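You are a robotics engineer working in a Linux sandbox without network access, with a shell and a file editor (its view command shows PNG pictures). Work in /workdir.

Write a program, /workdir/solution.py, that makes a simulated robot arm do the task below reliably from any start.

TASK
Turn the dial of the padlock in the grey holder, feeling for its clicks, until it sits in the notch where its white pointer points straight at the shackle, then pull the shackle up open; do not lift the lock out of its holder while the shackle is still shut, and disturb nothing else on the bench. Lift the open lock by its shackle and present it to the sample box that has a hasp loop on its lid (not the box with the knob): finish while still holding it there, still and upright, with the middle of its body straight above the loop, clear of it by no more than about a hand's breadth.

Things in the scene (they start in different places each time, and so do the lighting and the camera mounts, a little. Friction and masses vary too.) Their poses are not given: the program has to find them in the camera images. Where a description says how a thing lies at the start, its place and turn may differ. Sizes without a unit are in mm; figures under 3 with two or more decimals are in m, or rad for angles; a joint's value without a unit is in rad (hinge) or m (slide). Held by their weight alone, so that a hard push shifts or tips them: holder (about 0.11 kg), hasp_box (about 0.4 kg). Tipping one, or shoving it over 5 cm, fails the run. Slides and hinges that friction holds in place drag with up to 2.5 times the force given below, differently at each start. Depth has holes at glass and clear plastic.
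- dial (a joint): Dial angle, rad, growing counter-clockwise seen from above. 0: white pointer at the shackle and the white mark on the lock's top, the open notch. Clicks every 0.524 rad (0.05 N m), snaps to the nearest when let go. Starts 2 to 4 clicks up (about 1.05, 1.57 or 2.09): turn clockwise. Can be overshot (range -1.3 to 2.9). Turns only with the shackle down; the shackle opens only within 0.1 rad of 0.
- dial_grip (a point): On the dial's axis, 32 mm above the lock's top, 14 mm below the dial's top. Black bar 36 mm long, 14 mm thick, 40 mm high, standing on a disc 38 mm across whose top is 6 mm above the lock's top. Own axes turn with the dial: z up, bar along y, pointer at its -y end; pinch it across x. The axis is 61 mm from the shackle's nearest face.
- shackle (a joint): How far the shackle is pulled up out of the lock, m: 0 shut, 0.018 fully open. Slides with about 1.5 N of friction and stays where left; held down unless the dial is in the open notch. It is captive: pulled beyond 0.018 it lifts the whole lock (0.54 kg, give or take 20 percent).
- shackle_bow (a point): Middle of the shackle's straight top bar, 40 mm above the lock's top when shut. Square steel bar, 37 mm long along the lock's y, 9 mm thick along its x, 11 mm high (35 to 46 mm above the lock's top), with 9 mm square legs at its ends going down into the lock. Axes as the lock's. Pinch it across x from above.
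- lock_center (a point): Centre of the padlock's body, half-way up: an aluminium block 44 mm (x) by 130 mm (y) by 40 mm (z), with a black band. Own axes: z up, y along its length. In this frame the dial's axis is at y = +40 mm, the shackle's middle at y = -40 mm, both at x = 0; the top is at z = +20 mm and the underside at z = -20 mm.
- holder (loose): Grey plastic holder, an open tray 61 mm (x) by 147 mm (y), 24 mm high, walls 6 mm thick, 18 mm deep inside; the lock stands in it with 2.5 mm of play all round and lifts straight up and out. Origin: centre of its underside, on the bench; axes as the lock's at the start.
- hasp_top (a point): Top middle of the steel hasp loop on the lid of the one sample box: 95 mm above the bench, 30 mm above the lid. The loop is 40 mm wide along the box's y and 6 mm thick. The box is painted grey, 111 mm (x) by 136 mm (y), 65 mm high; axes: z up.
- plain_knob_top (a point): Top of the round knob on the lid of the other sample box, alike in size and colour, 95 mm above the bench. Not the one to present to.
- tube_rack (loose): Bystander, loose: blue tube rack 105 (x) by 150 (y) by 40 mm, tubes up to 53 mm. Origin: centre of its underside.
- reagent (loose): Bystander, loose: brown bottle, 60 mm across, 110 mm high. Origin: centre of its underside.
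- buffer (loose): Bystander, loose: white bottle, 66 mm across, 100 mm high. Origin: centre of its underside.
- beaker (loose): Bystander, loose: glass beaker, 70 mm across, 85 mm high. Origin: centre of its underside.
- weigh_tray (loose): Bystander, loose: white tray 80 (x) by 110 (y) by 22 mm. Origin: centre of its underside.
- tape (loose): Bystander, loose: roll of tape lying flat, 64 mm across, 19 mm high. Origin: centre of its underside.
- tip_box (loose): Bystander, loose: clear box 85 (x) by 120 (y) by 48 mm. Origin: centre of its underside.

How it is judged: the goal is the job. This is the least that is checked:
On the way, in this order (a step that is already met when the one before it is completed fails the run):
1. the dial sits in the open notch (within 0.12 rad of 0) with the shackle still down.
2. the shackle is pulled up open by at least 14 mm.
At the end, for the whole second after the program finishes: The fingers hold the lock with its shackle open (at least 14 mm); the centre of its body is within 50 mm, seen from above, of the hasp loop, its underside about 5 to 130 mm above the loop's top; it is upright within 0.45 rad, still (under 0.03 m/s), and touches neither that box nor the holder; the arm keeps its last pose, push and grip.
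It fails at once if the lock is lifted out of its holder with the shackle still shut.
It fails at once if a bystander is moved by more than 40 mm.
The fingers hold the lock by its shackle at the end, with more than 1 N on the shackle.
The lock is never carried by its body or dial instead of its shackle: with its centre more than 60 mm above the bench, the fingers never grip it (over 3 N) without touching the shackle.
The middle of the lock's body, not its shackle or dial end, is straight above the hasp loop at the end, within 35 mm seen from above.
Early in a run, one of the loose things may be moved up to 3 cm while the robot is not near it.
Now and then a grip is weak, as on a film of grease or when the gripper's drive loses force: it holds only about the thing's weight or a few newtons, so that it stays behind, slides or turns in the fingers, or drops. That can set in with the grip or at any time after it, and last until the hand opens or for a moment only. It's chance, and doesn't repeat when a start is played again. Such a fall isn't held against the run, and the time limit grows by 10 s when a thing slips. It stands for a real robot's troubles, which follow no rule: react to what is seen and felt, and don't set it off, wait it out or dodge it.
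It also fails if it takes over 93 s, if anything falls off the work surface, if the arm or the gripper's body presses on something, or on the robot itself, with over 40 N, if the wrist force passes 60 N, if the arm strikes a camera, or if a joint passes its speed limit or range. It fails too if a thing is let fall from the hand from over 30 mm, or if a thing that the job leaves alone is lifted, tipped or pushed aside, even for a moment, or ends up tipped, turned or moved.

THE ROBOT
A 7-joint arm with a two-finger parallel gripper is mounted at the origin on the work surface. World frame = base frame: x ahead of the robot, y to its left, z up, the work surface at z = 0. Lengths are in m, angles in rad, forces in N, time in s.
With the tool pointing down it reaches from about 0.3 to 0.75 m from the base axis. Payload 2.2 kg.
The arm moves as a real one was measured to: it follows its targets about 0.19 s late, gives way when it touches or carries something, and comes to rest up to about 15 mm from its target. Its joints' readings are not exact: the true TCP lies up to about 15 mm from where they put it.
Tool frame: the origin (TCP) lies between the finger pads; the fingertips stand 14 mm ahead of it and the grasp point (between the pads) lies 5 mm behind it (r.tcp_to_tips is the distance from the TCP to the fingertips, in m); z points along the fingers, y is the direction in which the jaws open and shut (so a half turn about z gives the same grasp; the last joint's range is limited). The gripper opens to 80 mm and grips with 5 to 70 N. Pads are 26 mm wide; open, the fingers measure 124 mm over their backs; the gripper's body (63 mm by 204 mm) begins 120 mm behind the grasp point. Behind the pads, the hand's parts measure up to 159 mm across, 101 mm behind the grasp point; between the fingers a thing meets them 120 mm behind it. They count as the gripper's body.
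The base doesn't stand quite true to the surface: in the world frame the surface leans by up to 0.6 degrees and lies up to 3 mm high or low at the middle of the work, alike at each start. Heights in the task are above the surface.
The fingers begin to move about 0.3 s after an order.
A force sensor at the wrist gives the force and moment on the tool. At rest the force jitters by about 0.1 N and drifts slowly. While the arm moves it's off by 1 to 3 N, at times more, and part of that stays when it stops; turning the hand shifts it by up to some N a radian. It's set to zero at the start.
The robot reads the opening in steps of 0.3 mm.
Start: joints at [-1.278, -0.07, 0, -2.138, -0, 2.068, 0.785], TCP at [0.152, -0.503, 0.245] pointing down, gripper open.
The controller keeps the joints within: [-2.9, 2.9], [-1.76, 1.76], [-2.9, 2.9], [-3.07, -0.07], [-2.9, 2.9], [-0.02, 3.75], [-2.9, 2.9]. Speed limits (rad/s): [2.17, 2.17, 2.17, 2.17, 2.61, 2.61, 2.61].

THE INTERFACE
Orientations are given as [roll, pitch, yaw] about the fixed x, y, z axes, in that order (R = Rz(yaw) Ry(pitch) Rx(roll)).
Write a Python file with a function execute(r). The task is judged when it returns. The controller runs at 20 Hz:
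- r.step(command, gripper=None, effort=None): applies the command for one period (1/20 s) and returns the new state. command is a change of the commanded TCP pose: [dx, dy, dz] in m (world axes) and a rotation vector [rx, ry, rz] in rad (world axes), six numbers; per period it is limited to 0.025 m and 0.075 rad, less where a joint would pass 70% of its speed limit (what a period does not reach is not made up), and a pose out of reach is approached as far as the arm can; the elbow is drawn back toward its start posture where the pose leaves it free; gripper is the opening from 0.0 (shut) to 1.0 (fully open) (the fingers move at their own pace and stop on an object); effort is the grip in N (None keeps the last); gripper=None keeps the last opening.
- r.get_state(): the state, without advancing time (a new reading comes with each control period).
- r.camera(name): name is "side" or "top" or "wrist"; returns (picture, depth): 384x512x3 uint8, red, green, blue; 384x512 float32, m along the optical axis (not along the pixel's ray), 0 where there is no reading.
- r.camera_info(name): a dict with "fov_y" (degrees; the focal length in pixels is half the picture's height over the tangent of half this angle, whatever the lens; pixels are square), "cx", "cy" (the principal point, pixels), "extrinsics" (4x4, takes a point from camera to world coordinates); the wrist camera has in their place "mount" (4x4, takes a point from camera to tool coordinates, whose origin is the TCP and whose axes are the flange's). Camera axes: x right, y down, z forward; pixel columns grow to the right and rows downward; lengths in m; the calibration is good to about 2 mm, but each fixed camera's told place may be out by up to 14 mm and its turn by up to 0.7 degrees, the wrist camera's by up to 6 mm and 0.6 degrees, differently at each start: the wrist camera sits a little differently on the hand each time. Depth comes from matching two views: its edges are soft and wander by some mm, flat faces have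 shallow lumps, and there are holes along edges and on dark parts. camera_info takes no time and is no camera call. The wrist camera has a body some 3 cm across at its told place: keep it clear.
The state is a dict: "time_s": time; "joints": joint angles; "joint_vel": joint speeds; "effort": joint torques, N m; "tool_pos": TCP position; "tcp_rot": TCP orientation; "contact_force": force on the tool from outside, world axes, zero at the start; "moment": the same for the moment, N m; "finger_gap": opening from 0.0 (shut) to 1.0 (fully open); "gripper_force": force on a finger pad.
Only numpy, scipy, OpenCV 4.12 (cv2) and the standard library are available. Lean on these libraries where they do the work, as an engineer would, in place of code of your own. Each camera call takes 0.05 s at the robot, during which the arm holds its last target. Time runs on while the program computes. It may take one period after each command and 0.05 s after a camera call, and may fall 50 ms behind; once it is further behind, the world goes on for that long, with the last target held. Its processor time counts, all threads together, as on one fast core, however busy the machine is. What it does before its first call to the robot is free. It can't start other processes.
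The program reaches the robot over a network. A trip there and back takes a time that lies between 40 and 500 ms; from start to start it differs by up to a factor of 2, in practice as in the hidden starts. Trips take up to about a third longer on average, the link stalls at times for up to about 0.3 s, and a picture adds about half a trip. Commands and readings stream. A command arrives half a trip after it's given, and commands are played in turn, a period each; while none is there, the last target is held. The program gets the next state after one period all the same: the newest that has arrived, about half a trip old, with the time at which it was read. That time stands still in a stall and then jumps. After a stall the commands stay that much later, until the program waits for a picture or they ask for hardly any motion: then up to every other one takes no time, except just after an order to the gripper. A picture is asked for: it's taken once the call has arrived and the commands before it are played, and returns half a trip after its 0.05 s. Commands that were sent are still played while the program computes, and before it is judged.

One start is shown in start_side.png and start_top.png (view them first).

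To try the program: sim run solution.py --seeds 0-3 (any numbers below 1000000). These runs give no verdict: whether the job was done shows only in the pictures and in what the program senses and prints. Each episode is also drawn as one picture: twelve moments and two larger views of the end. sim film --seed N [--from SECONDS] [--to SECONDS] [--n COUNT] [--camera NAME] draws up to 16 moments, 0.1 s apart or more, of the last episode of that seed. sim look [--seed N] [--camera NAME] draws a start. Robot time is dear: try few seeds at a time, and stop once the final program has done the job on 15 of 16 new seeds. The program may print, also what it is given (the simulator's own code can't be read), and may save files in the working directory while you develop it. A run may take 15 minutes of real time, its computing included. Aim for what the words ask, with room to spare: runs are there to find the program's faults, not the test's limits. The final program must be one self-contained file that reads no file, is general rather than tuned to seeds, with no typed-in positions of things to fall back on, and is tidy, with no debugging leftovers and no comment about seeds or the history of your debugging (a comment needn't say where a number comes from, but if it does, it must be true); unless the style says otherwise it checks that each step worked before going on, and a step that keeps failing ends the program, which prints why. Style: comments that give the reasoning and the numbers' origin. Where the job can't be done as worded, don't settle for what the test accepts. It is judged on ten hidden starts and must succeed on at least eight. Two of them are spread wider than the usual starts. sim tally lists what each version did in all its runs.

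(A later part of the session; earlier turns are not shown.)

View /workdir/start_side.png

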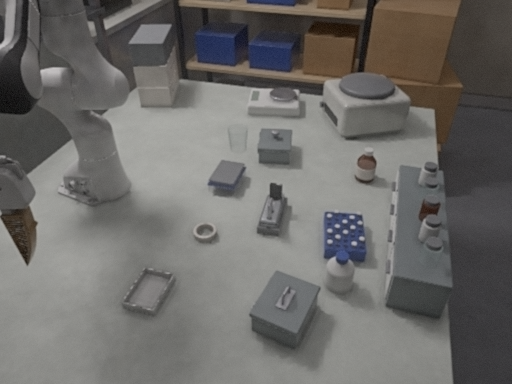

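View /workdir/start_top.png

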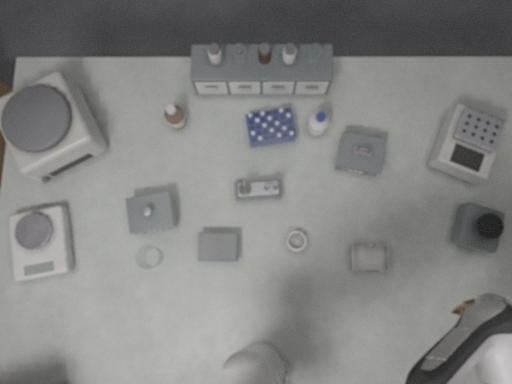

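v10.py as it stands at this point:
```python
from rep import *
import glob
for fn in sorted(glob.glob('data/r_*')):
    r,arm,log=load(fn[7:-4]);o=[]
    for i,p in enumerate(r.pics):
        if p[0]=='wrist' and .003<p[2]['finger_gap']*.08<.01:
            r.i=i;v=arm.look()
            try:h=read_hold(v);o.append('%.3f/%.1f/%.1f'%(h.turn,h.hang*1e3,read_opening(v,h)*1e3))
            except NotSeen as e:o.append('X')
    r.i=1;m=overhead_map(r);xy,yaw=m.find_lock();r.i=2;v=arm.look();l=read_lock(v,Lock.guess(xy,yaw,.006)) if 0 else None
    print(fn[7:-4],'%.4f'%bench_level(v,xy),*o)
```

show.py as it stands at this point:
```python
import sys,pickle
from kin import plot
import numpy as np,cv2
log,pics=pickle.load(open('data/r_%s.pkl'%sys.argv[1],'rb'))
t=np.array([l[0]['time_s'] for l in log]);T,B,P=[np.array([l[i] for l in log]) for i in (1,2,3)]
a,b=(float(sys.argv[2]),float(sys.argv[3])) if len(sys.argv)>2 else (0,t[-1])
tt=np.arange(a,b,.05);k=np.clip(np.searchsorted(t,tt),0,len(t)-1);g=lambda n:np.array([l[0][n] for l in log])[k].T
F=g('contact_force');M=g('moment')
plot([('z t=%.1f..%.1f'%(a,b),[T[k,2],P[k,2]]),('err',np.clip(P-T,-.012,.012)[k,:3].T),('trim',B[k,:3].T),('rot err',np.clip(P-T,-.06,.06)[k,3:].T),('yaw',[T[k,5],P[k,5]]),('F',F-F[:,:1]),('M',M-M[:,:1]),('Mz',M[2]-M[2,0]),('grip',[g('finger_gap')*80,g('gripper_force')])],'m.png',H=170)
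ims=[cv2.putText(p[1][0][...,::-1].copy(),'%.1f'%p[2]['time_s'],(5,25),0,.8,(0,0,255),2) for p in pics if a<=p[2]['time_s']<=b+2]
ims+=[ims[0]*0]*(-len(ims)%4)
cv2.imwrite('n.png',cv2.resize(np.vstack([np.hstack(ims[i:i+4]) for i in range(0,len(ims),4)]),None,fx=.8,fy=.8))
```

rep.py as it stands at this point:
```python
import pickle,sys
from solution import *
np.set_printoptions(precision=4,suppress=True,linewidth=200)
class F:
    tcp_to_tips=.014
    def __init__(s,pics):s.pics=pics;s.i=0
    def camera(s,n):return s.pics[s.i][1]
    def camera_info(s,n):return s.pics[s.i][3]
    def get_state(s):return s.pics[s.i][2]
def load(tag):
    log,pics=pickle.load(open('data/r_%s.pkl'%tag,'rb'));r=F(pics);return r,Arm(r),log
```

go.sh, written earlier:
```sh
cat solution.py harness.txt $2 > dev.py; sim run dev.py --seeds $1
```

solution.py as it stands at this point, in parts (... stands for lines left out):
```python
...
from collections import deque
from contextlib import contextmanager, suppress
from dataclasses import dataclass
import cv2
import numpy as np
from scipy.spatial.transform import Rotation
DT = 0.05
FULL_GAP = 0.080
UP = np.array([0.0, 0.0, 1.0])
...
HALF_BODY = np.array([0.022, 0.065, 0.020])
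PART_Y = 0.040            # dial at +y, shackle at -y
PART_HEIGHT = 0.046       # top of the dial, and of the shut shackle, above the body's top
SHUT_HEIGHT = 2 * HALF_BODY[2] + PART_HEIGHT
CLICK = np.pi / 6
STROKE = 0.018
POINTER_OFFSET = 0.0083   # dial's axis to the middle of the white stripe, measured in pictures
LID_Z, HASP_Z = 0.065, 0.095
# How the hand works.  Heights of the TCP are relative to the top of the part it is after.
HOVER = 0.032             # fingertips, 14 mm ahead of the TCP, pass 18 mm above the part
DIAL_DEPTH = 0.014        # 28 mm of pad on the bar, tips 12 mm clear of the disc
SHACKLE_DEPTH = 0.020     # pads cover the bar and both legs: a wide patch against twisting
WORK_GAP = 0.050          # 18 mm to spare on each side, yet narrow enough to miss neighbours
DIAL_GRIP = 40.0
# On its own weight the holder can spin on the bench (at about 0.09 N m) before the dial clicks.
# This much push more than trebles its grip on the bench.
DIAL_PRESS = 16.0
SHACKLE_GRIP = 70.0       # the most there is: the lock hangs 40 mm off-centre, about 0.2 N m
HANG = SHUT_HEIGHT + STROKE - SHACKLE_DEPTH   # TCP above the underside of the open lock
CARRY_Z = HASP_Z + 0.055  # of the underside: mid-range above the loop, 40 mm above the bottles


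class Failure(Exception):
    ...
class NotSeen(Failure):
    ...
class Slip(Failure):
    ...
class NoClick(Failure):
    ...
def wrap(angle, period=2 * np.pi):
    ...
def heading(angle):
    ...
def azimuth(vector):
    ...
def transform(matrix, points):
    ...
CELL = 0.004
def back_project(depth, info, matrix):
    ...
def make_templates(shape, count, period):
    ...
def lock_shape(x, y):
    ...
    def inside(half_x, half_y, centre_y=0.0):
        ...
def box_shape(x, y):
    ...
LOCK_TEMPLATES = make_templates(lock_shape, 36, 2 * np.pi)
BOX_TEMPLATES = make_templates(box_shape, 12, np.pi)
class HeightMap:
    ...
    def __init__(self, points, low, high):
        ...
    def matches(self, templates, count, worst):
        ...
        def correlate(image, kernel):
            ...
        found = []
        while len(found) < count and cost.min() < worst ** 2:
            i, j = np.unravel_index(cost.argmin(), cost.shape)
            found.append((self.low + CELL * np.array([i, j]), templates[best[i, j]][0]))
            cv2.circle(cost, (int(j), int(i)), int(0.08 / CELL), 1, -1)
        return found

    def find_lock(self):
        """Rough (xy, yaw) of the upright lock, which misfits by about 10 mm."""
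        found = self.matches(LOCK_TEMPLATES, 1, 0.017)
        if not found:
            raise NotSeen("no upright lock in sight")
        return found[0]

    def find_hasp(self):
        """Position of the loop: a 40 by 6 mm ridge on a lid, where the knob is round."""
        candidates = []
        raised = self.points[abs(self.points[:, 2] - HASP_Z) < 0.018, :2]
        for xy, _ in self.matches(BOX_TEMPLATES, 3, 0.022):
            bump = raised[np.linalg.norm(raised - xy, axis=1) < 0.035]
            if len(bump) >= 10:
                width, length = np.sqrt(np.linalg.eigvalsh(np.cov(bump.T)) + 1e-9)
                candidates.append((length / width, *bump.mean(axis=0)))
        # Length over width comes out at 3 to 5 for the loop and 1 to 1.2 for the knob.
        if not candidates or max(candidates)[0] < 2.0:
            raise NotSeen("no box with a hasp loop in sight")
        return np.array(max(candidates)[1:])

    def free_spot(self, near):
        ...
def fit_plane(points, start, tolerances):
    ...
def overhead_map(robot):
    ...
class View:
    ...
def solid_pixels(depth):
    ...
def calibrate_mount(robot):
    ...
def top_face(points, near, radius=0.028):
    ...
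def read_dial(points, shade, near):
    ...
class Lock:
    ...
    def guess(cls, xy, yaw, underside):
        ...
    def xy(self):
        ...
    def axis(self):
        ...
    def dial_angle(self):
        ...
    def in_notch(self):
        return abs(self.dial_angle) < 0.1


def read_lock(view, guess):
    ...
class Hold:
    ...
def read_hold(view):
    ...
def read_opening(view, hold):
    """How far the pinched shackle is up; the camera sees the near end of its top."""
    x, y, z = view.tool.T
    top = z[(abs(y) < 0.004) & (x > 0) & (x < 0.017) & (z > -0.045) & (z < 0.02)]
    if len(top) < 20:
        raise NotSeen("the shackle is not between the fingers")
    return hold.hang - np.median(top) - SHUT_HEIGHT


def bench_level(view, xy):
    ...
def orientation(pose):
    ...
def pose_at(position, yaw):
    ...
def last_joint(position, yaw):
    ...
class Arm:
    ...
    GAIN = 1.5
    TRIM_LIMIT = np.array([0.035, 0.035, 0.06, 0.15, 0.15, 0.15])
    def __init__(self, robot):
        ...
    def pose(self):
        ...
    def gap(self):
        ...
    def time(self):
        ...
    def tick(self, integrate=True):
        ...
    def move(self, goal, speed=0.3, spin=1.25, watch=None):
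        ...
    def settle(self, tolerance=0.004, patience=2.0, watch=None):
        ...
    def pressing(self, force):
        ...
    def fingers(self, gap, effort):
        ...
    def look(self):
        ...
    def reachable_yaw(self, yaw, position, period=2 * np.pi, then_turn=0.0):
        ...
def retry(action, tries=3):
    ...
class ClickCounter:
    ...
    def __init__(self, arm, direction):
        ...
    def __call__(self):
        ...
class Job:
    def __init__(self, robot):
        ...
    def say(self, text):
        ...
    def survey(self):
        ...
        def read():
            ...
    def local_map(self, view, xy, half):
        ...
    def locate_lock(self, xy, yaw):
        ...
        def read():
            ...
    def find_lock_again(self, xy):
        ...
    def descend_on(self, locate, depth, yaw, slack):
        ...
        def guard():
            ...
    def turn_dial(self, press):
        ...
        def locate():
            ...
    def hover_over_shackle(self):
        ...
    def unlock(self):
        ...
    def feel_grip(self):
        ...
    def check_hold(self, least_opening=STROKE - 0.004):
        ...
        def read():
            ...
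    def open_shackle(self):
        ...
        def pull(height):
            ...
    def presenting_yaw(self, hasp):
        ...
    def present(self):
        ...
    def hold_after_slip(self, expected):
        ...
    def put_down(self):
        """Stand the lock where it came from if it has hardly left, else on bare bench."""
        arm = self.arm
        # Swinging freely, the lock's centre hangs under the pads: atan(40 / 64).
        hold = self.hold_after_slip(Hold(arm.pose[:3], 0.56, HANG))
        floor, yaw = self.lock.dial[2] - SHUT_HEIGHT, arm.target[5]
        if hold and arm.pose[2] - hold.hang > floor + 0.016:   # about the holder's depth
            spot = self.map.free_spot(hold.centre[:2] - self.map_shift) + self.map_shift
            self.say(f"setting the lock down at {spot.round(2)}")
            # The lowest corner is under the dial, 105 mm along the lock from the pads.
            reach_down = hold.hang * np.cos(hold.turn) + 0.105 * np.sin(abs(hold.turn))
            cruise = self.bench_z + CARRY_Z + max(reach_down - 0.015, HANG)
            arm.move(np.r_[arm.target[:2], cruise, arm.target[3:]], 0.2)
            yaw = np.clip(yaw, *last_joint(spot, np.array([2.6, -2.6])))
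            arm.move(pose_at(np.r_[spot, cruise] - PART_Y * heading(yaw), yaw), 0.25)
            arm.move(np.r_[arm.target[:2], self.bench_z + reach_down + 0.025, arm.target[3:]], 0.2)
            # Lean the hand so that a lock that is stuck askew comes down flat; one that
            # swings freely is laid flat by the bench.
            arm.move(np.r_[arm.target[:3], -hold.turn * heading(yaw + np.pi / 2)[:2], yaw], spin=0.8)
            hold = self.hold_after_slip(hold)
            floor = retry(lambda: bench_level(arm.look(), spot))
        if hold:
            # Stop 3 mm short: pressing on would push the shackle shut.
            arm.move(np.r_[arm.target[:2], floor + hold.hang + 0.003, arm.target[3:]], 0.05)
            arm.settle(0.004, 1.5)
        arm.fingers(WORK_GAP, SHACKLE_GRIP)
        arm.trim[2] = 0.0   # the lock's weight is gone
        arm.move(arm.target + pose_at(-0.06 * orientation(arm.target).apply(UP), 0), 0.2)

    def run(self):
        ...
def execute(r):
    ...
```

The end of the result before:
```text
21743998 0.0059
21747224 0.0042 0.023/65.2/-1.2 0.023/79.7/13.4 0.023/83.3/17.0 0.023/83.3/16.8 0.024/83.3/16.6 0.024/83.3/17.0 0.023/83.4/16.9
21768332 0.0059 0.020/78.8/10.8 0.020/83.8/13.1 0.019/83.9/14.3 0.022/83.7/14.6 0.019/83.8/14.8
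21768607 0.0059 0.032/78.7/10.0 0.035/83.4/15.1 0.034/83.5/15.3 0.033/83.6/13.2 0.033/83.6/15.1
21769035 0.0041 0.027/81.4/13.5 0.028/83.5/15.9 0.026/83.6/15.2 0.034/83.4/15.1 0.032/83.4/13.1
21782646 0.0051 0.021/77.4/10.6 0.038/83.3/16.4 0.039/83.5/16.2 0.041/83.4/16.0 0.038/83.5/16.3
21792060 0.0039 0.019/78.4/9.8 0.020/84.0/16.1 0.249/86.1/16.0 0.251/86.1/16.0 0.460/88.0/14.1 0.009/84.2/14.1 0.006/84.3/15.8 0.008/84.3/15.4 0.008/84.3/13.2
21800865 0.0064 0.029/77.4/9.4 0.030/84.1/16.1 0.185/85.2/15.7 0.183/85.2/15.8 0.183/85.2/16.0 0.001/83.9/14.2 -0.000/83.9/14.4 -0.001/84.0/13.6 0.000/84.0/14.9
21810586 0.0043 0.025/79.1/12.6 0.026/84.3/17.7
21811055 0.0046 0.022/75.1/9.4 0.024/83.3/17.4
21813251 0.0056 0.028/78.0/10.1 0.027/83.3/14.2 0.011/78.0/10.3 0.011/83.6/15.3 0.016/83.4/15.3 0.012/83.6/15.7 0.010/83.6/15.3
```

```bash
cd /workdir; sed -i 's/return hold.hang - np.median(top) - SHUT_HEIGHT/return hold.hang - np.percentile(top, 15) - SHUT_HEIGHT   # its crest, not its edges/' solution.py; python3 v10.py; sh go.sh 10 f5.txt; sh go.sh 11 f6.txt; sh go.sh 8-9 f4.txt
```

```text
21743998 0.0059
21747224 0.0042 0.023/65.2/-0.0 0.023/79.7/14.4 0.023/83.3/18.1 0.023/83.3/18.2 0.024/83.3/17.8 0.024/83.3/18.1 0.023/83.4/18.3
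21768332 0.0059 0.020/78.8/13.2 0.020/83.8/18.0 0.019/83.9/18.1 0.022/83.7/18.0 0.019/83.8/18.2
21768607 0.0059 0.032/78.7/12.9 0.035/83.4/17.6 0.034/83.5/17.6 0.033/83.6/17.6 0.033/83.6/17.7
21769035 0.0041 0.027/81.4/15.8 0.028/83.5/18.0 0.026/83.6/18.2 0.034/83.4/17.7 0.032/83.4/17.7
21782646 0.0051 0.021/77.4/12.0 0.038/83.3/17.9 0.039/83.5/17.9 0.041/83.4/17.7 0.038/83.5/17.9
21792060 0.0039 0.019/78.4/12.6 0.020/84.0/18.3 0.249/86.1/17.8 0.251/86.1/17.7 0.460/88.0/17.0 0.009/84.2/18.3 0.006/84.3/18.4 0.008/84.3/18.3 0.008/84.3/18.1
21800865 0.0064 0.029/77.4/11.2 0.030/84.1/17.9 0.185/85.2/17.2 0.183/85.2/17.1 0.183/85.2/17.4 0.001/83.9/18.1 -0.000/83.9/18.1 -0.001/84.0/18.1 0.000/84.0/18.2
21810586 0.0043 0.025/79.1/13.3 0.026/84.3/18.4
21811055 0.0046 0.022/75.1/10.2 0.024/83.3/18.3
21813251 0.0056 0.028/78.0/12.6 0.027/83.3/17.7 0.011/78.0/12.7 0.011/83.6/18.1 0.016/83.4/18.0 0.012/83.6/18.1 0.010/83.6/18.1
seed 10: ran (44.96 s, 0.45 s of it while the program computed)
  peaks (forces smoothed over 0.04 s; joint_speed as a share of its limit): {'wrist_N': 23.15, 'joint_speed': 0.48}
  printed:
    [  5.7 s] dial at 1.57 rad
    FAULT at 10.55
    [ 19.5 s] felt 3 clicks
    [ 26.3 s] dial in the open notch (-0.00 rad)
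    [ 35.9 s] shackle open, and the lock hangs level
    [ 43.0 s] presenting the lock, 0 mm from the aim above the loop
    log 21843506
seed 10 drawn, picture: /workdir/pics/film_22_10.png
1 run
seed 11: ran (65.48 s, 0.47 s of it while the program computed)
  peaks (forces smoothed over 0.04 s; joint_speed as a share of its limit): {'wrist_N': 16.57, 'joint_speed': 0.5}
  printed:
    [  4.5 s] dial at 2.07 rad
    [ 21.7 s] felt 4 clicks
    [ 25.4 s] dial in the open notch (0.01 rad)
    [ 32.7 s] shackle open, and the lock hangs level
    FAULT at 34.4667
    [ 36.8 s] the lock has turned 0.43 rad in the fingers; taking a fresh grip
    [ 37.3 s] setting the lock down at [ 0.54 -0.22]
    [ 51.7 s] dial in the open notch (-0.00 rad)
    [ 58.3 s] shackle open, and the lock hangs level
    [ 63.5 s] presenting the lock, 6 mm from the aim above the loop
    log 21854056
seed 11 drawn, picture: /workdir/pics/film_23_11.png
1 run
seed 8: ran (56.36 s, 0.78 s of it while the program computed)
  peaks (forces smoothed over 0.04 s; joint_speed as a share of its limit): {'wrist_N': 19.68, 'joint_speed': 0.5}
  printed:
    [  5.3 s] dial at 1.16 rad
    [ 16.8 s] felt 2 clicks
    [ 22.9 s] dial in the open notch (0.00 rad)
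    [ 31.8 s] shackle open, and the lock hangs level
    FAULT at 34.0917
    [ 34.6 s] the grip has gone slack; taking a fresh grip
    [ 41.4 s] dial in the open notch (-0.02 rad)
    [ 50.2 s] shackle open, and the lock hangs level
    [ 54.5 s] presenting the lock, 6 mm from the aim above the loop
    log 21860967
seed 9: ran (57.13 s, 0.48 s of it while the program computed)
  peaks (forces smoothed over 0.04 s; joint_speed as a share of its limit): {'wrist_N': 18.16, 'joint_speed': 0.47}
  printed:
    [  5.6 s] dial at 1.04 rad
    [ 17.1 s] felt 2 clicks
    [ 23.6 s] dial in the open notch (-0.02 rad)
    [ 31.1 s] shackle open, and the lock hangs level
    FAULT at 33.45
    [ 34.0 s] the grip has gone slack; taking a fresh grip
    [ 42.4 s] dial in the open notch (-0.05 rad)
    [ 49.8 s] shackle open, and the lock hangs level
    [ 55.2 s] presenting the lock, 4 mm from the aim above the loop
    log 21861119
seed 8 drawn, picture: /workdir/pics/film_25_8.png
seed 9 drawn, picture: /workdir/pics/film_25_9.png
2 run
```

```bash
cd /workdir; sim film --seed 11 --from 36 --to 50 --n 16 --camera side; python3 show.py 21854056 32 52
```

View /workdir/m.png

View /workdir/n.png

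```text
picture: /workdir/pics/part_0_11.png
```

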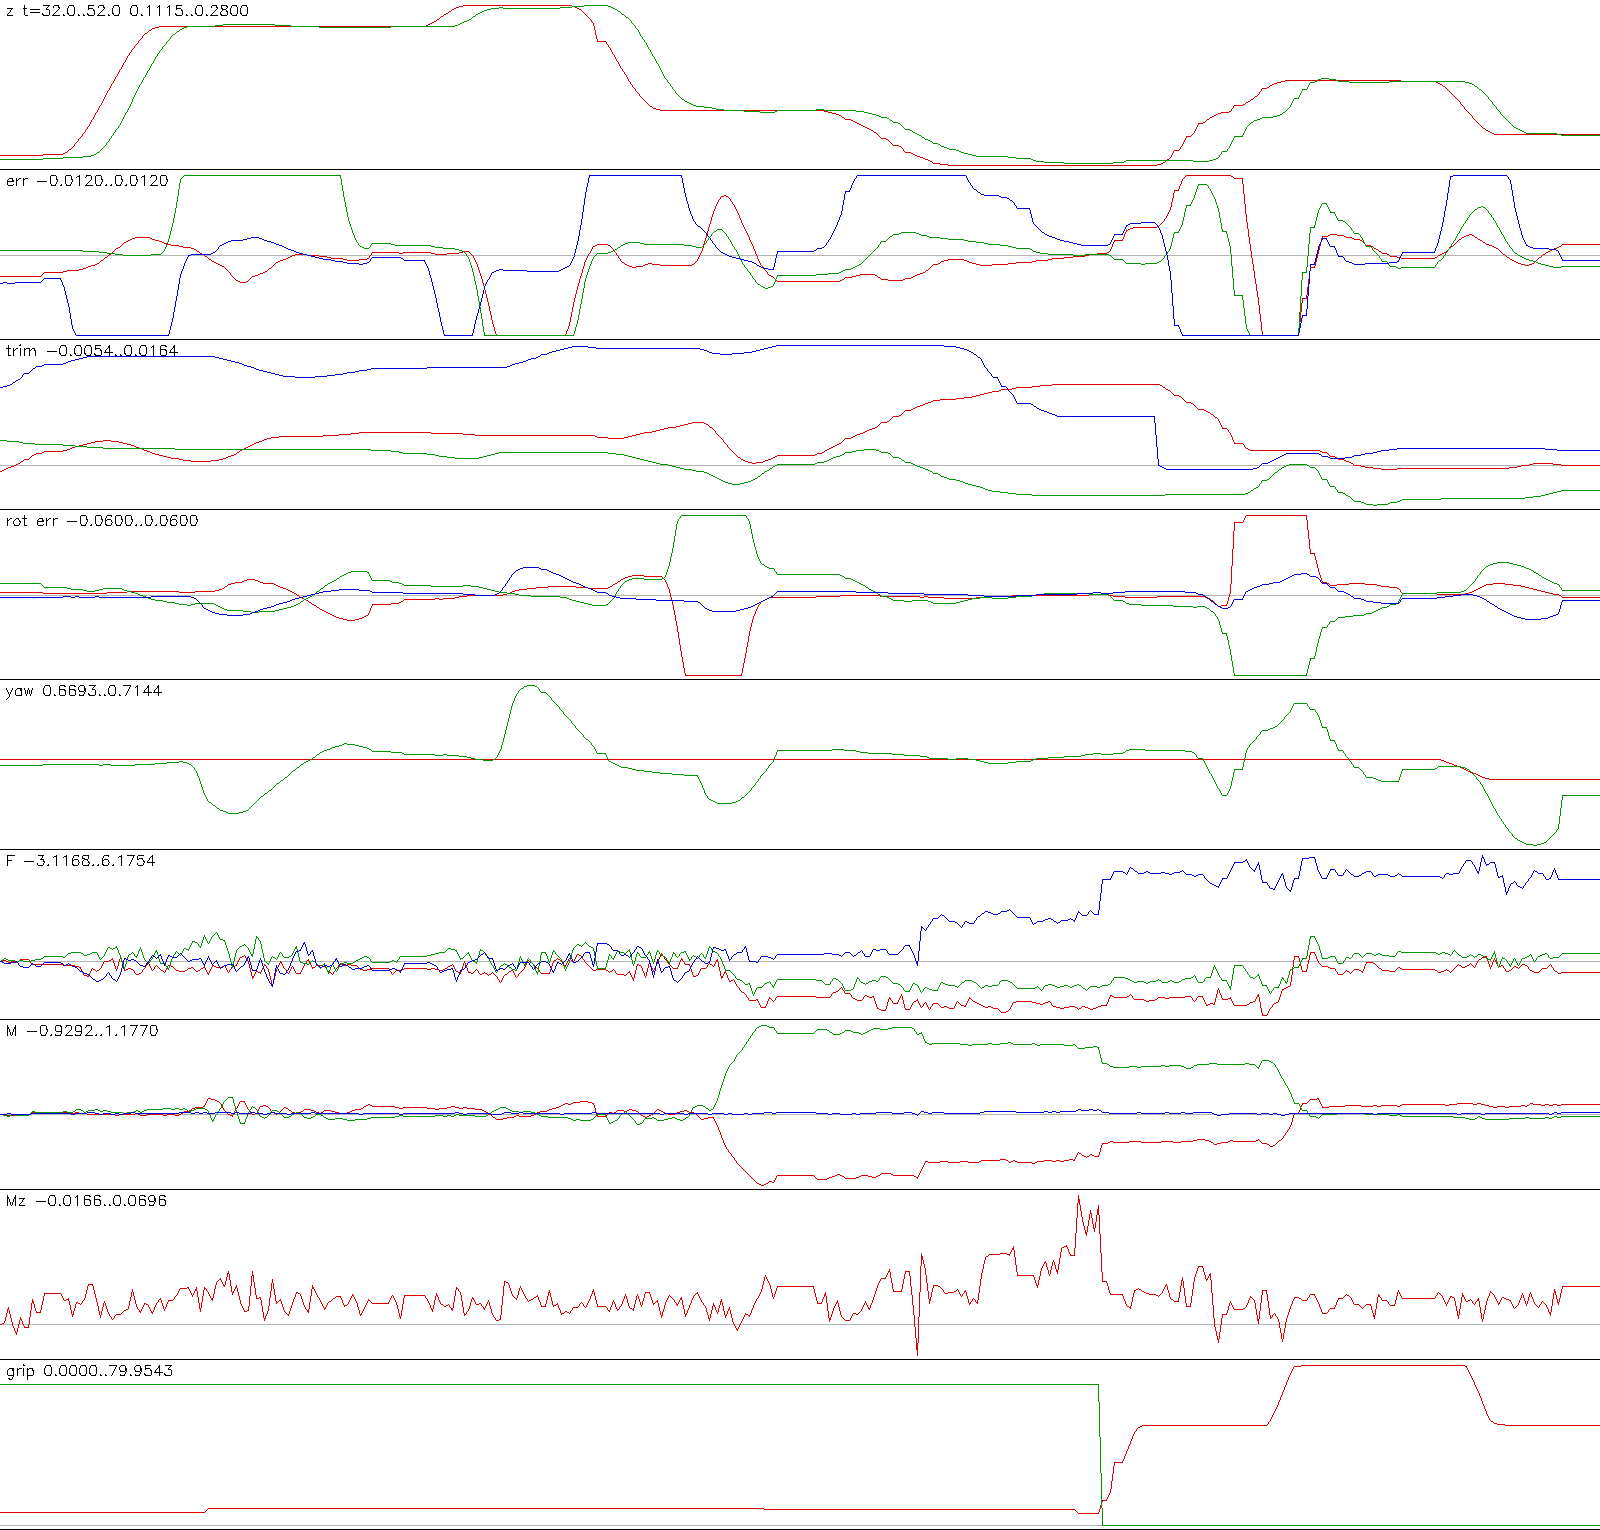

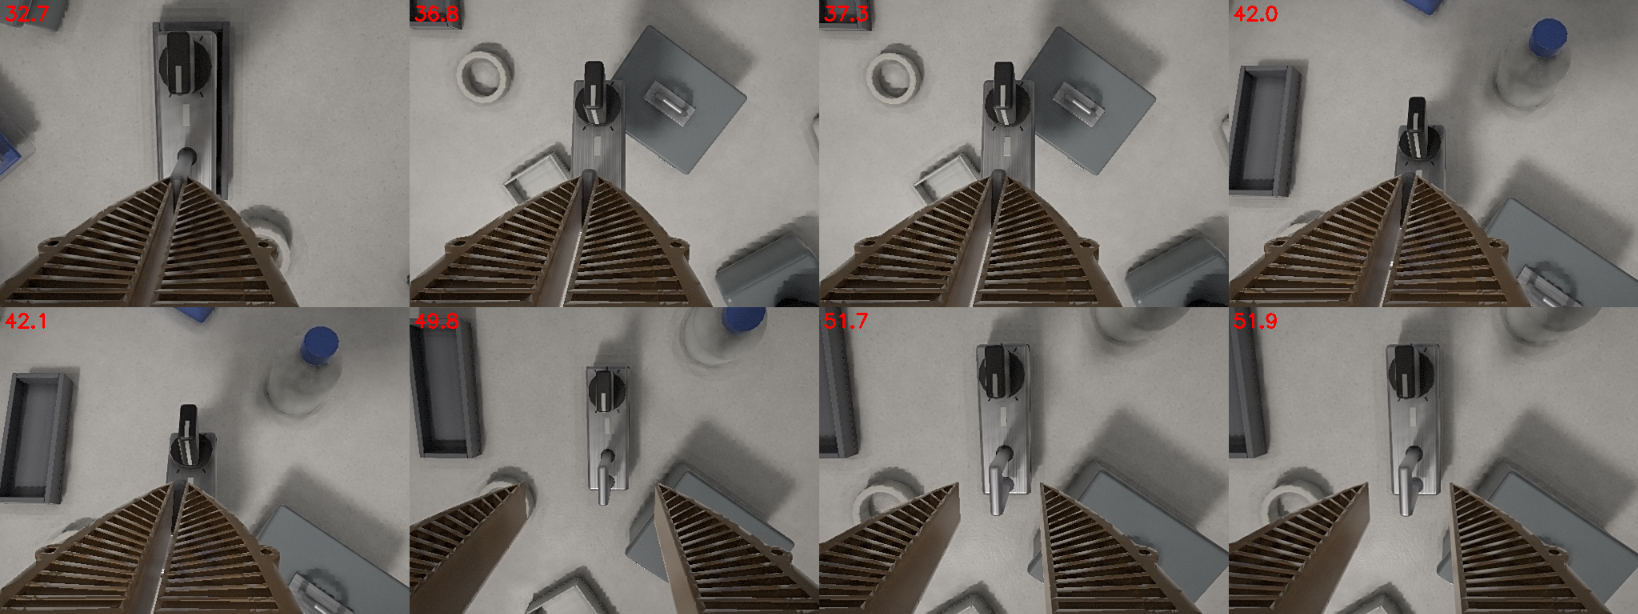

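```bash
cd /workdir; python3 - <<'E'
s=open('solution.py').read()
def rep(a,b,n=1):
    global s
    assert s.count(a)>=1,a
    s=s.replace(a,b)
rep("# This much push more than trebles its grip on the bench.","# This much push more than trebles the load on it, and the friction grows with the load.")
rep("comes out at 3 to 5 for the loop and 1 to 1.2 for the knob.","comes out above 3 for the loop and close to 1 for the knob.")
rep('''        return abs(self.dial_angle) < 0.1
''','''        """The dial snaps into notches 0.52 rad apart, and is read to about 0.05 rad."""
        return abs(self.dial_angle) < 0.12
''')
open('solution.py','w').write(s)
E
awk 'length>100{print FILENAME": "FNR}' solution.py; sed -n 1,50p solution.py; sed -n '/^class Arm/,/^class Job/p' solution.py
cat > v11.py <<'E'
from rep import *
import glob
for fn in sorted(glob.glob('data/r_*')):
    r,arm,log=load(fn[7:-4]);r.i=1;m=overhead_map(r)
    f=lambda T,n:next((w for w in np.arange(.004,.04,.002) if len(m.matches(T,n,w))==n),None)
    print(fn,'lock %.3f %.3f'%(f(LOCK_TEMPLATES,1),f(LOCK_TEMPLATES,2)),'box %.3f %.3f'%(f(BOX_TEMPLATES,2),f(BOX_TEMPLATES,3)),arm.mount[:3,3]-r.pics[0][3]['mount'][:3,3])
E
python3 v11.py
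```

```text
solution.py: 837
"""Unlock the padlock and present it, by its shackle, above the box with the hasp loop.

The overhead camera gives the rough layout.  Everything that needs millimetres is measured
with the wrist camera close to the thing, so that the errors of the joint readings cancel.
Lengths are in m, angles in rad; sizes come from the task sheet unless a comment says otherwise.
"""
from collections import deque
from contextlib import contextmanager, suppress
from dataclasses import dataclass

import cv2
import numpy as np
from scipy.spatial.transform import Rotation

DT = 0.05
FULL_GAP = 0.080
UP = np.array([0.0, 0.0, 1.0])

# The lock, in its own frame (origin at the body's centre, y from the shackle to the dial).
HALF_BODY = np.array([0.022, 0.065, 0.020])
PART_Y = 0.040            # dial at +y, shackle at -y
PART_HEIGHT = 0.046       # top of the dial, and of the shut shackle, above the body's top
SHUT_HEIGHT = 2 * HALF_BODY[2] + PART_HEIGHT
CLICK = np.pi / 6
STROKE = 0.018
POINTER_OFFSET = 0.0083   # dial's axis to the middle of the white stripe, measured in pictures
LID_Z, HASP_Z = 0.065, 0.095

# How the hand works.  Heights of the TCP are relative to the top of the part it is after.
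HOVER = 0.032             # fingertips, 14 mm ahead of the TCP, pass 18 mm above the part
DIAL_DEPTH = 0.014        # 28 mm of pad on the bar, tips 12 mm clear of the disc
SHACKLE_DEPTH = 0.020     # pads cover the bar and both legs: a wide patch against twisting
WORK_GAP = 0.050          # 18 mm to spare on each side, yet narrow enough to miss neighbours
DIAL_GRIP = 40.0
# On its own weight the holder can spin on the bench (at about 0.09 N m) before the dial clicks.
# This much push more than trebles the load on it, and the friction grows with the load.
DIAL_PRESS = 16.0
SHACKLE_GRIP = 70.0       # the most there is: the lock hangs 40 mm off-centre, about 0.2 N m
HANG = SHUT_HEIGHT + STROKE - SHACKLE_DEPTH   # TCP above the underside of the open lock
CARRY_Z = HASP_Z + 0.055  # of the underside: mid-range above the loop, 40 mm above the bottles


class Failure(Exception):
    """A step cannot be completed; the program ends."""


class NotSeen(Failure):
    """A picture does not show what it should."""


class Arm:
    """Smooth moves, with an integrator against the arm's friction and sag."""

    # Readings trail commands by about 0.4 s (0.19 s and a trip); 1.5/s is still well damped.
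    GAIN = 1.5
    TRIM_LIMIT = np.array([0.035, 0.035, 0.06, 0.15, 0.15, 0.15])

    def __init__(self, robot):
        self.robot = robot
        self.state = robot.get_state()
        self.mount = calibrate_mount(robot)
        self.target = np.r_[np.zeros(5), self.state["tcp_rot"][2]]
        self.target = self.pose
        self.command = self.target.copy()
        self.trim = np.zeros(6)
        self.recent = deque([self.target] * 12, maxlen=12)
        self.opening, self.effort = 1.0, DIAL_GRIP
        self.wanted_force = self.give = None

    @property
    def pose(self):
        rotation = Rotation.from_euler("xyz", self.state["tcp_rot"])
        pointing = rotation.apply(UP)
        lean = np.cross(-UP, pointing)
        lean /= np.sinc(np.arccos(min(-pointing[2], 1.0)) / np.pi)
        yaw = azimuth((Rotation.from_rotvec(-lean) * rotation).apply([1, 0, 0]))
        return np.r_[self.state["tool_pos"], lean[:2], self.target[5] + wrap(yaw - self.target[5])]

    @property
    def gap(self):
        return self.state["finger_gap"] * FULL_GAP

    @property
    def time(self):
        return self.state["time_s"]

    def tick(self, integrate=True):
        goal = self.target + self.trim
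        shift = goal[:3] - self.command[:3]
        spin = (orientation(goal) * orientation(self.command).inv()).as_rotvec()
        self.command = goal
        before = self.time
        self.state = self.robot.step(np.r_[shift, spin], self.opening, self.effort)
        self.recent.append(self.target)
        if integrate and self.time > before:   # a stalled link repeats its reading
            # Mere lag is no error: only what lies outside the last 0.6 s of targets counts.
            pose = self.pose
            error = np.clip(pose, np.min(self.recent, 0), np.max(self.recent, 0)) - pose
            if self.wanted_force is not None:
                error[:3] = self.give * (self.state["contact_force"] - self.wanted_force)
            self.trim = np.clip(self.trim + self.GAIN * DT * error,
                                -self.TRIM_LIMIT, self.TRIM_LIMIT)

    def move(self, goal, speed=0.3, spin=1.25, watch=None):
        """A straight, eased move; `watch` runs each period and may raise."""
        start = self.target
        change = goal - start
        distance = np.linalg.norm(change[:3])
        # The easing peaks at 1.5 times the mean speed; the root caps acceleration at 0.5 m/s2.
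        duration = max(1.5 * distance / speed, 1.5 * np.linalg.norm(change[3:]) / spin,
                       np.sqrt(6 * distance / 0.5), 0.2)
        for t in np.linspace(0, 1, int(duration / DT) + 2)[1:]:
            self.target = start + change * t * t * (3 - 2 * t)
            self.tick()
            if watch:
                watch()

    def settle(self, tolerance=0.004, patience=2.0, watch=None):
        """Wait until the arm has stopped, within `tolerance` of its target if it can."""
        track = deque(maxlen=4)
        for _ in range(int(patience / DT)):
            before = self.time
            self.tick()
            if watch:
                watch()
            if self.time == before:
                continue
            # An angle counts as the motion it causes 50 mm from the TCP.
            track.append((self.pose - self.target) * [1, 1, 1, 0.05, 0.05, 0.05])
            if (len(track) == track.maxlen and np.ptp(track, axis=0).max() < 0.0008
                    and abs(track[-1]).max() < tolerance):
                return

    @contextmanager
    def pressing(self, force):
        """Push down on the gripped thing for the length of a `with` block."""
        slack, zero = self.trim.copy(), self.state["contact_force"]
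        # A push downward also shoves sideways, unless all three forces are regulated.
        self.wanted_force = zero + force * UP
        self.give = np.array([0.0015, 0.0015, 0.001])   # m/N, about what the arm yields
        for _ in range(int(3.0 / DT)):
            self.tick()
            if self.state["contact_force"][2] - zero[2] > 0.75 * force:
                break
        self.give[:2] = 0   # once the hand turns, the sideways readings lose their zero
        yield
        # Unload before letting go, or the hand would lunge.  The fingers may have slid down.
        self.wanted_force = None
        self.target = np.r_[self.target[:2], self.pose[2], self.target[3:]]
        slack[5] = self.trim[5]
        for self.trim in np.linspace(self.trim, slack, 14):
            self.tick(integrate=False)

    def fingers(self, gap, effort):
        """Open or shut, and wait until the fingers have started (0.3 s and a trip) and stopped."""
        self.opening, self.effort = gap / FULL_GAP, effort
        start, gaps = self.time, deque(maxlen=4)
        while self.time < start + 3.0:
            before = self.time
            self.tick(integrate=False)
            if self.time > before:
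                gaps.append(self.gap)
            arrived = abs(self.gap - gap) < 0.002 or self.state["gripper_force"] > 1.0
            if self.time > start + 0.6 and arrived and np.ptp(gaps) < 0.0005:
                return

    def look(self):
        picture, depth = self.robot.camera("wrist")
        self.state = self.robot.get_state()
        tool = back_project(depth, self.robot.camera_info("wrist"), self.mount)
        hand = (tool[..., 2] < -0.045) | ((tool[..., 2] < 0.02) & (abs(tool[..., 0]) < 0.016)
                                          & (abs(tool[..., 1]) > self.gap / 2 - 0.001))
        keep = solid_pixels(depth) & ~hand
        matrix = np.eye(4)
        matrix[:3, :3] = Rotation.from_euler("xyz", self.state["tcp_rot"]).as_matrix()
        matrix[:3, 3] = self.state["tool_pos"]
        shade = cv2.cvtColor(picture, cv2.COLOR_RGB2GRAY)[keep].astype(float)
        return View(tool[keep], transform(matrix, tool[keep]), shade, matrix)

    def reachable_yaw(self, yaw, position, period=2 * np.pi, then_turn=0.0):
        """The nearest equivalent yaw that leaves the last joint room for a following turn."""
        options = yaw + period * np.arange(-4, 5)
        joint = last_joint(position, options)   # it stops at 2.9
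        excess = np.maximum(np.maximum(abs(joint), abs(joint - then_turn)) - 2.7, 0)
        return options[np.argmin(abs(options - self.target[5]) + 1000 * excess)]


# ---------------------------------------------------------------- the job

def retry(action, tries=3):
    """Depth noise differs from picture to picture, so a failed reading is worth repeating."""
    for _ in range(tries - 1):
        try:
            return action()
        except NotSeen:
            pass
    return action()


class ClickCounter:
    """Feels the dial leave each notch: the torque against the hand then jumps by about 0.1 N m.

    The sensor's zero drifts as the hand turns, but by only a quarter of that within 0.2 rad.
    """

    def __init__(self, arm, direction):
        self.arm, self.direction = arm, direction
        self.start = arm.pose[5]
        self.samples, self.clicks = [], []

    def __call__(self):
        turned = self.direction * (self.arm.pose[5] - self.start)
        torque = -self.direction * self.arm.state["moment"][2]
        self.samples.append((turned, torque))
        floor = min(m for angle, m in self.samples if angle > turned - 0.2)
        if torque - floor > 0.05 and (not self.clicks or turned > self.clicks[-1] + 0.3):
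            self.clicks.append(turned)
        if turned > max(self.clicks, default=0.0) + 1.5 * CLICK:
            raise NoClick


class Job:
data/r_21743998.pkl lock 0.010 0.014 box 0.010 0.020 [ 0.0049 -0.0015  0.0023]
data/r_21747224.pkl lock 0.008 0.020 box 0.008 0.020 [0.0041 0.0044 0.0014]
data/r_21768332.pkl lock 0.010 0.014 box 0.010 0.020 [ 0.0049 -0.0015  0.0023]
data/r_21768607.pkl lock 0.010 0.016 box 0.008 0.020 [0.0012 0.     0.0036]
data/r_21769035.pkl lock 0.010 0.014 box 0.008 0.020 [ 0.0059 -0.0006 -0.0001]
data/r_21782646.pkl lock 0.010 0.016 box 0.008 0.020 [ 0.0002  0.0001 -0.0028]
data/r_21792060.pkl lock 0.010 0.016 box 0.006 0.020 [-0.0027 -0.0012 -0.0021]
data/r_21800865.pkl lock 0.012 0.014 box 0.008 0.020 [ 0.0021 -0.0015  0.0055]
data/r_21810586.pkl lock 0.012 0.016 box 0.008 0.020 [ 0.0015 -0.0022  0.0021]
data/r_21811055.pkl lock 0.010 0.014 box 0.010 0.020 [0.003  0.0022 0.0015]
data/r_21813251.pkl lock 0.008 0.014 box 0.010 0.020 [0.0021 0.0018 0.0019]
data/r_21843506.pkl lock 0.010 0.014 box 0.010 0.020 [ 0.0051  0.0042 -0.0028]
data/r_21854056.pkl lock 0.008 0.014 box 0.008 0.020 [ 0.0062 -0.0015 -0.0021]
data/r_21860967.pkl lock 0.010 0.014 box 0.010 0.020 [0.003  0.0022 0.0015]
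data/r_21861119.pkl lock 0.012 0.016 box 0.008 0.020 [ 0.0015 -0.0022  0.0021]
```

```bash
cd /workdir; python3 - <<'E'
s=open('solution.py').read()
def rep(a,b,n=1):
    global s
    assert s.count(a)>=1,a
    s=s.replace(a,b)
a=s.index('    def find_lock(self)');b=s.index('    def find_hasp')
s=s[:a]+'''    def height_near(self, xy):
        """How high the tallest thing within 12 mm reaches, stray readings aside."""
        z = self.points[np.linalg.norm(self.points[:, :2] - xy, axis=1) < 0.012, 2]
        return np.percentile(z, 85) if len(z) else 0.0

    def find_lock(self):
        """Rough (xy, yaw) of the upright lock."""
        # The edge of a rack or box can fit the outline too, but not with a post near each end.
        for xy, yaw in self.matches(LOCK_TEMPLATES, 6, 0.018):
            step = PART_Y * heading(yaw + np.pi / 2)[:2]
            dial, middle, shackle = (self.height_near(xy + k * step) for k in (1, 0, -1))
            if 0.030 < middle < min(dial, shackle) - 0.015:
                return xy, yaw
        raise NotSeen("no upright lock in sight")

'''+s[b:]
rep("self.matches(BOX_TEMPLATES, 3, 0.022)","self.matches(BOX_TEMPLATES, 3, 0.018)")
rep('''            arm.move(np.r_[arm.target[:3], -hold.turn * heading(yaw + np.pi / 2)[:2], yaw], spin=0.8)
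''','''            lean = -hold.turn * heading(yaw + np.pi / 2)[:2]
            arm.move(np.r_[arm.target[:3], lean, yaw], spin=0.8)
''')
rep('''        self.target = np.r_[np.zeros(5), self.state["tcp_rot"][2]]
''','''        self.target = pose_at(self.state["tool_pos"], self.state["tcp_rot"][2])
''')
rep('''        self.target = self.pose
''','')
rep('''    def pose(self):
''','''    def pose(self):
        """As read from the joints, with the yaw unwrapped to lie near the target's."""
''')
rep('''        for self.trim in np.linspace(self.trim, slack, 14):
''','''        for trim in np.linspace(self.trim, slack, 14):
            self.trim = trim
''')
open('solution.py','w').write(s)
E
cat > v11.py <<'E'
from rep import *
import glob
for fn in sorted(glob.glob('data/r_*')):
    r,arm,log=load(fn[7:-4]);r.i=1;m=overhead_map(r);o=[]
    for xy,yaw in m.matches(LOCK_TEMPLATES,6,.018):
        st=PART_Y*heading(yaw+np.pi/2)[:2];o.append([int(m.height_near(xy+k*st)*1000) for k in (1,0,-1)])
    xy,yaw=m.find_lock();h=m.find_hasp();w=[]
    for i,p in enumerate(r.pics):
        if p[0]=='wrist' and i>1 and p[2]['tool_pos'][2]>.18:
            r.i=i;v=arm.look();c=p[2]['tool_pos'][:2];P=v.world-.005*UP
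            try:
                if p[2]['finger_gap']>.5: HeightMap(P[P[:,2]<.125],c-.22,c+.22).find_lock();w.append('L')
                else: HeightMap(P[P[:,2]<.125],h-.16,h+.16).find_hasp();w.append('H')
            except NotSeen: w.append('l?' if p[2]['finger_gap']>.5 else 'h?')
    print(fn[7:-4],o,*w)
E
python3 v11.py
```

```text
21743998 [[91, 47, 85], [51, 51, 51], [0, 62, 60]] L
21747224 [[90, 49, 84]] L H H h?
21768332 [[91, 47, 85], [51, 51, 51], [0, 62, 60]] L H H h?
21768607 [[89, 49, 85], [52, 52, 53]] L H H h?
21769035 [[91, 47, 84], [52, 52, 50], [60, 63, 61]] L H H h?
21782646 [[90, 47, 85], [49, 50, 51], [59, 60, 61]] L H H h?
21792060 [[92, 48, 82], [51, 52, 51], [60, 61, 62]] L H H L H H h?
21800865 [[90, 47, 88], [53, 54, 54]] L H H L H H h?
21810586 [[91, 48, 88], [63, 63, 62], [51, 53, 54]] L h? h? l? l? l?
21811055 [[91, 46, 86], [52, 51, 54]] L H H l? l? l?
21813251 [[91, 46, 88], [52, 52, 51]] L H H L H H h?
21843506 [[89, 47, 86], [50, 51, 53], [60, 61, 62]] L H H h?
21854056 [[91, 49, 85], [52, 52, 53], [57, 62, 63]] L H H L H H h?
21860967 [[91, 46, 86], [52, 51, 54]] L L H H h?
21861119 [[91, 48, 88], [63, 63, 62], [51, 53, 54]] L L H H h?
```

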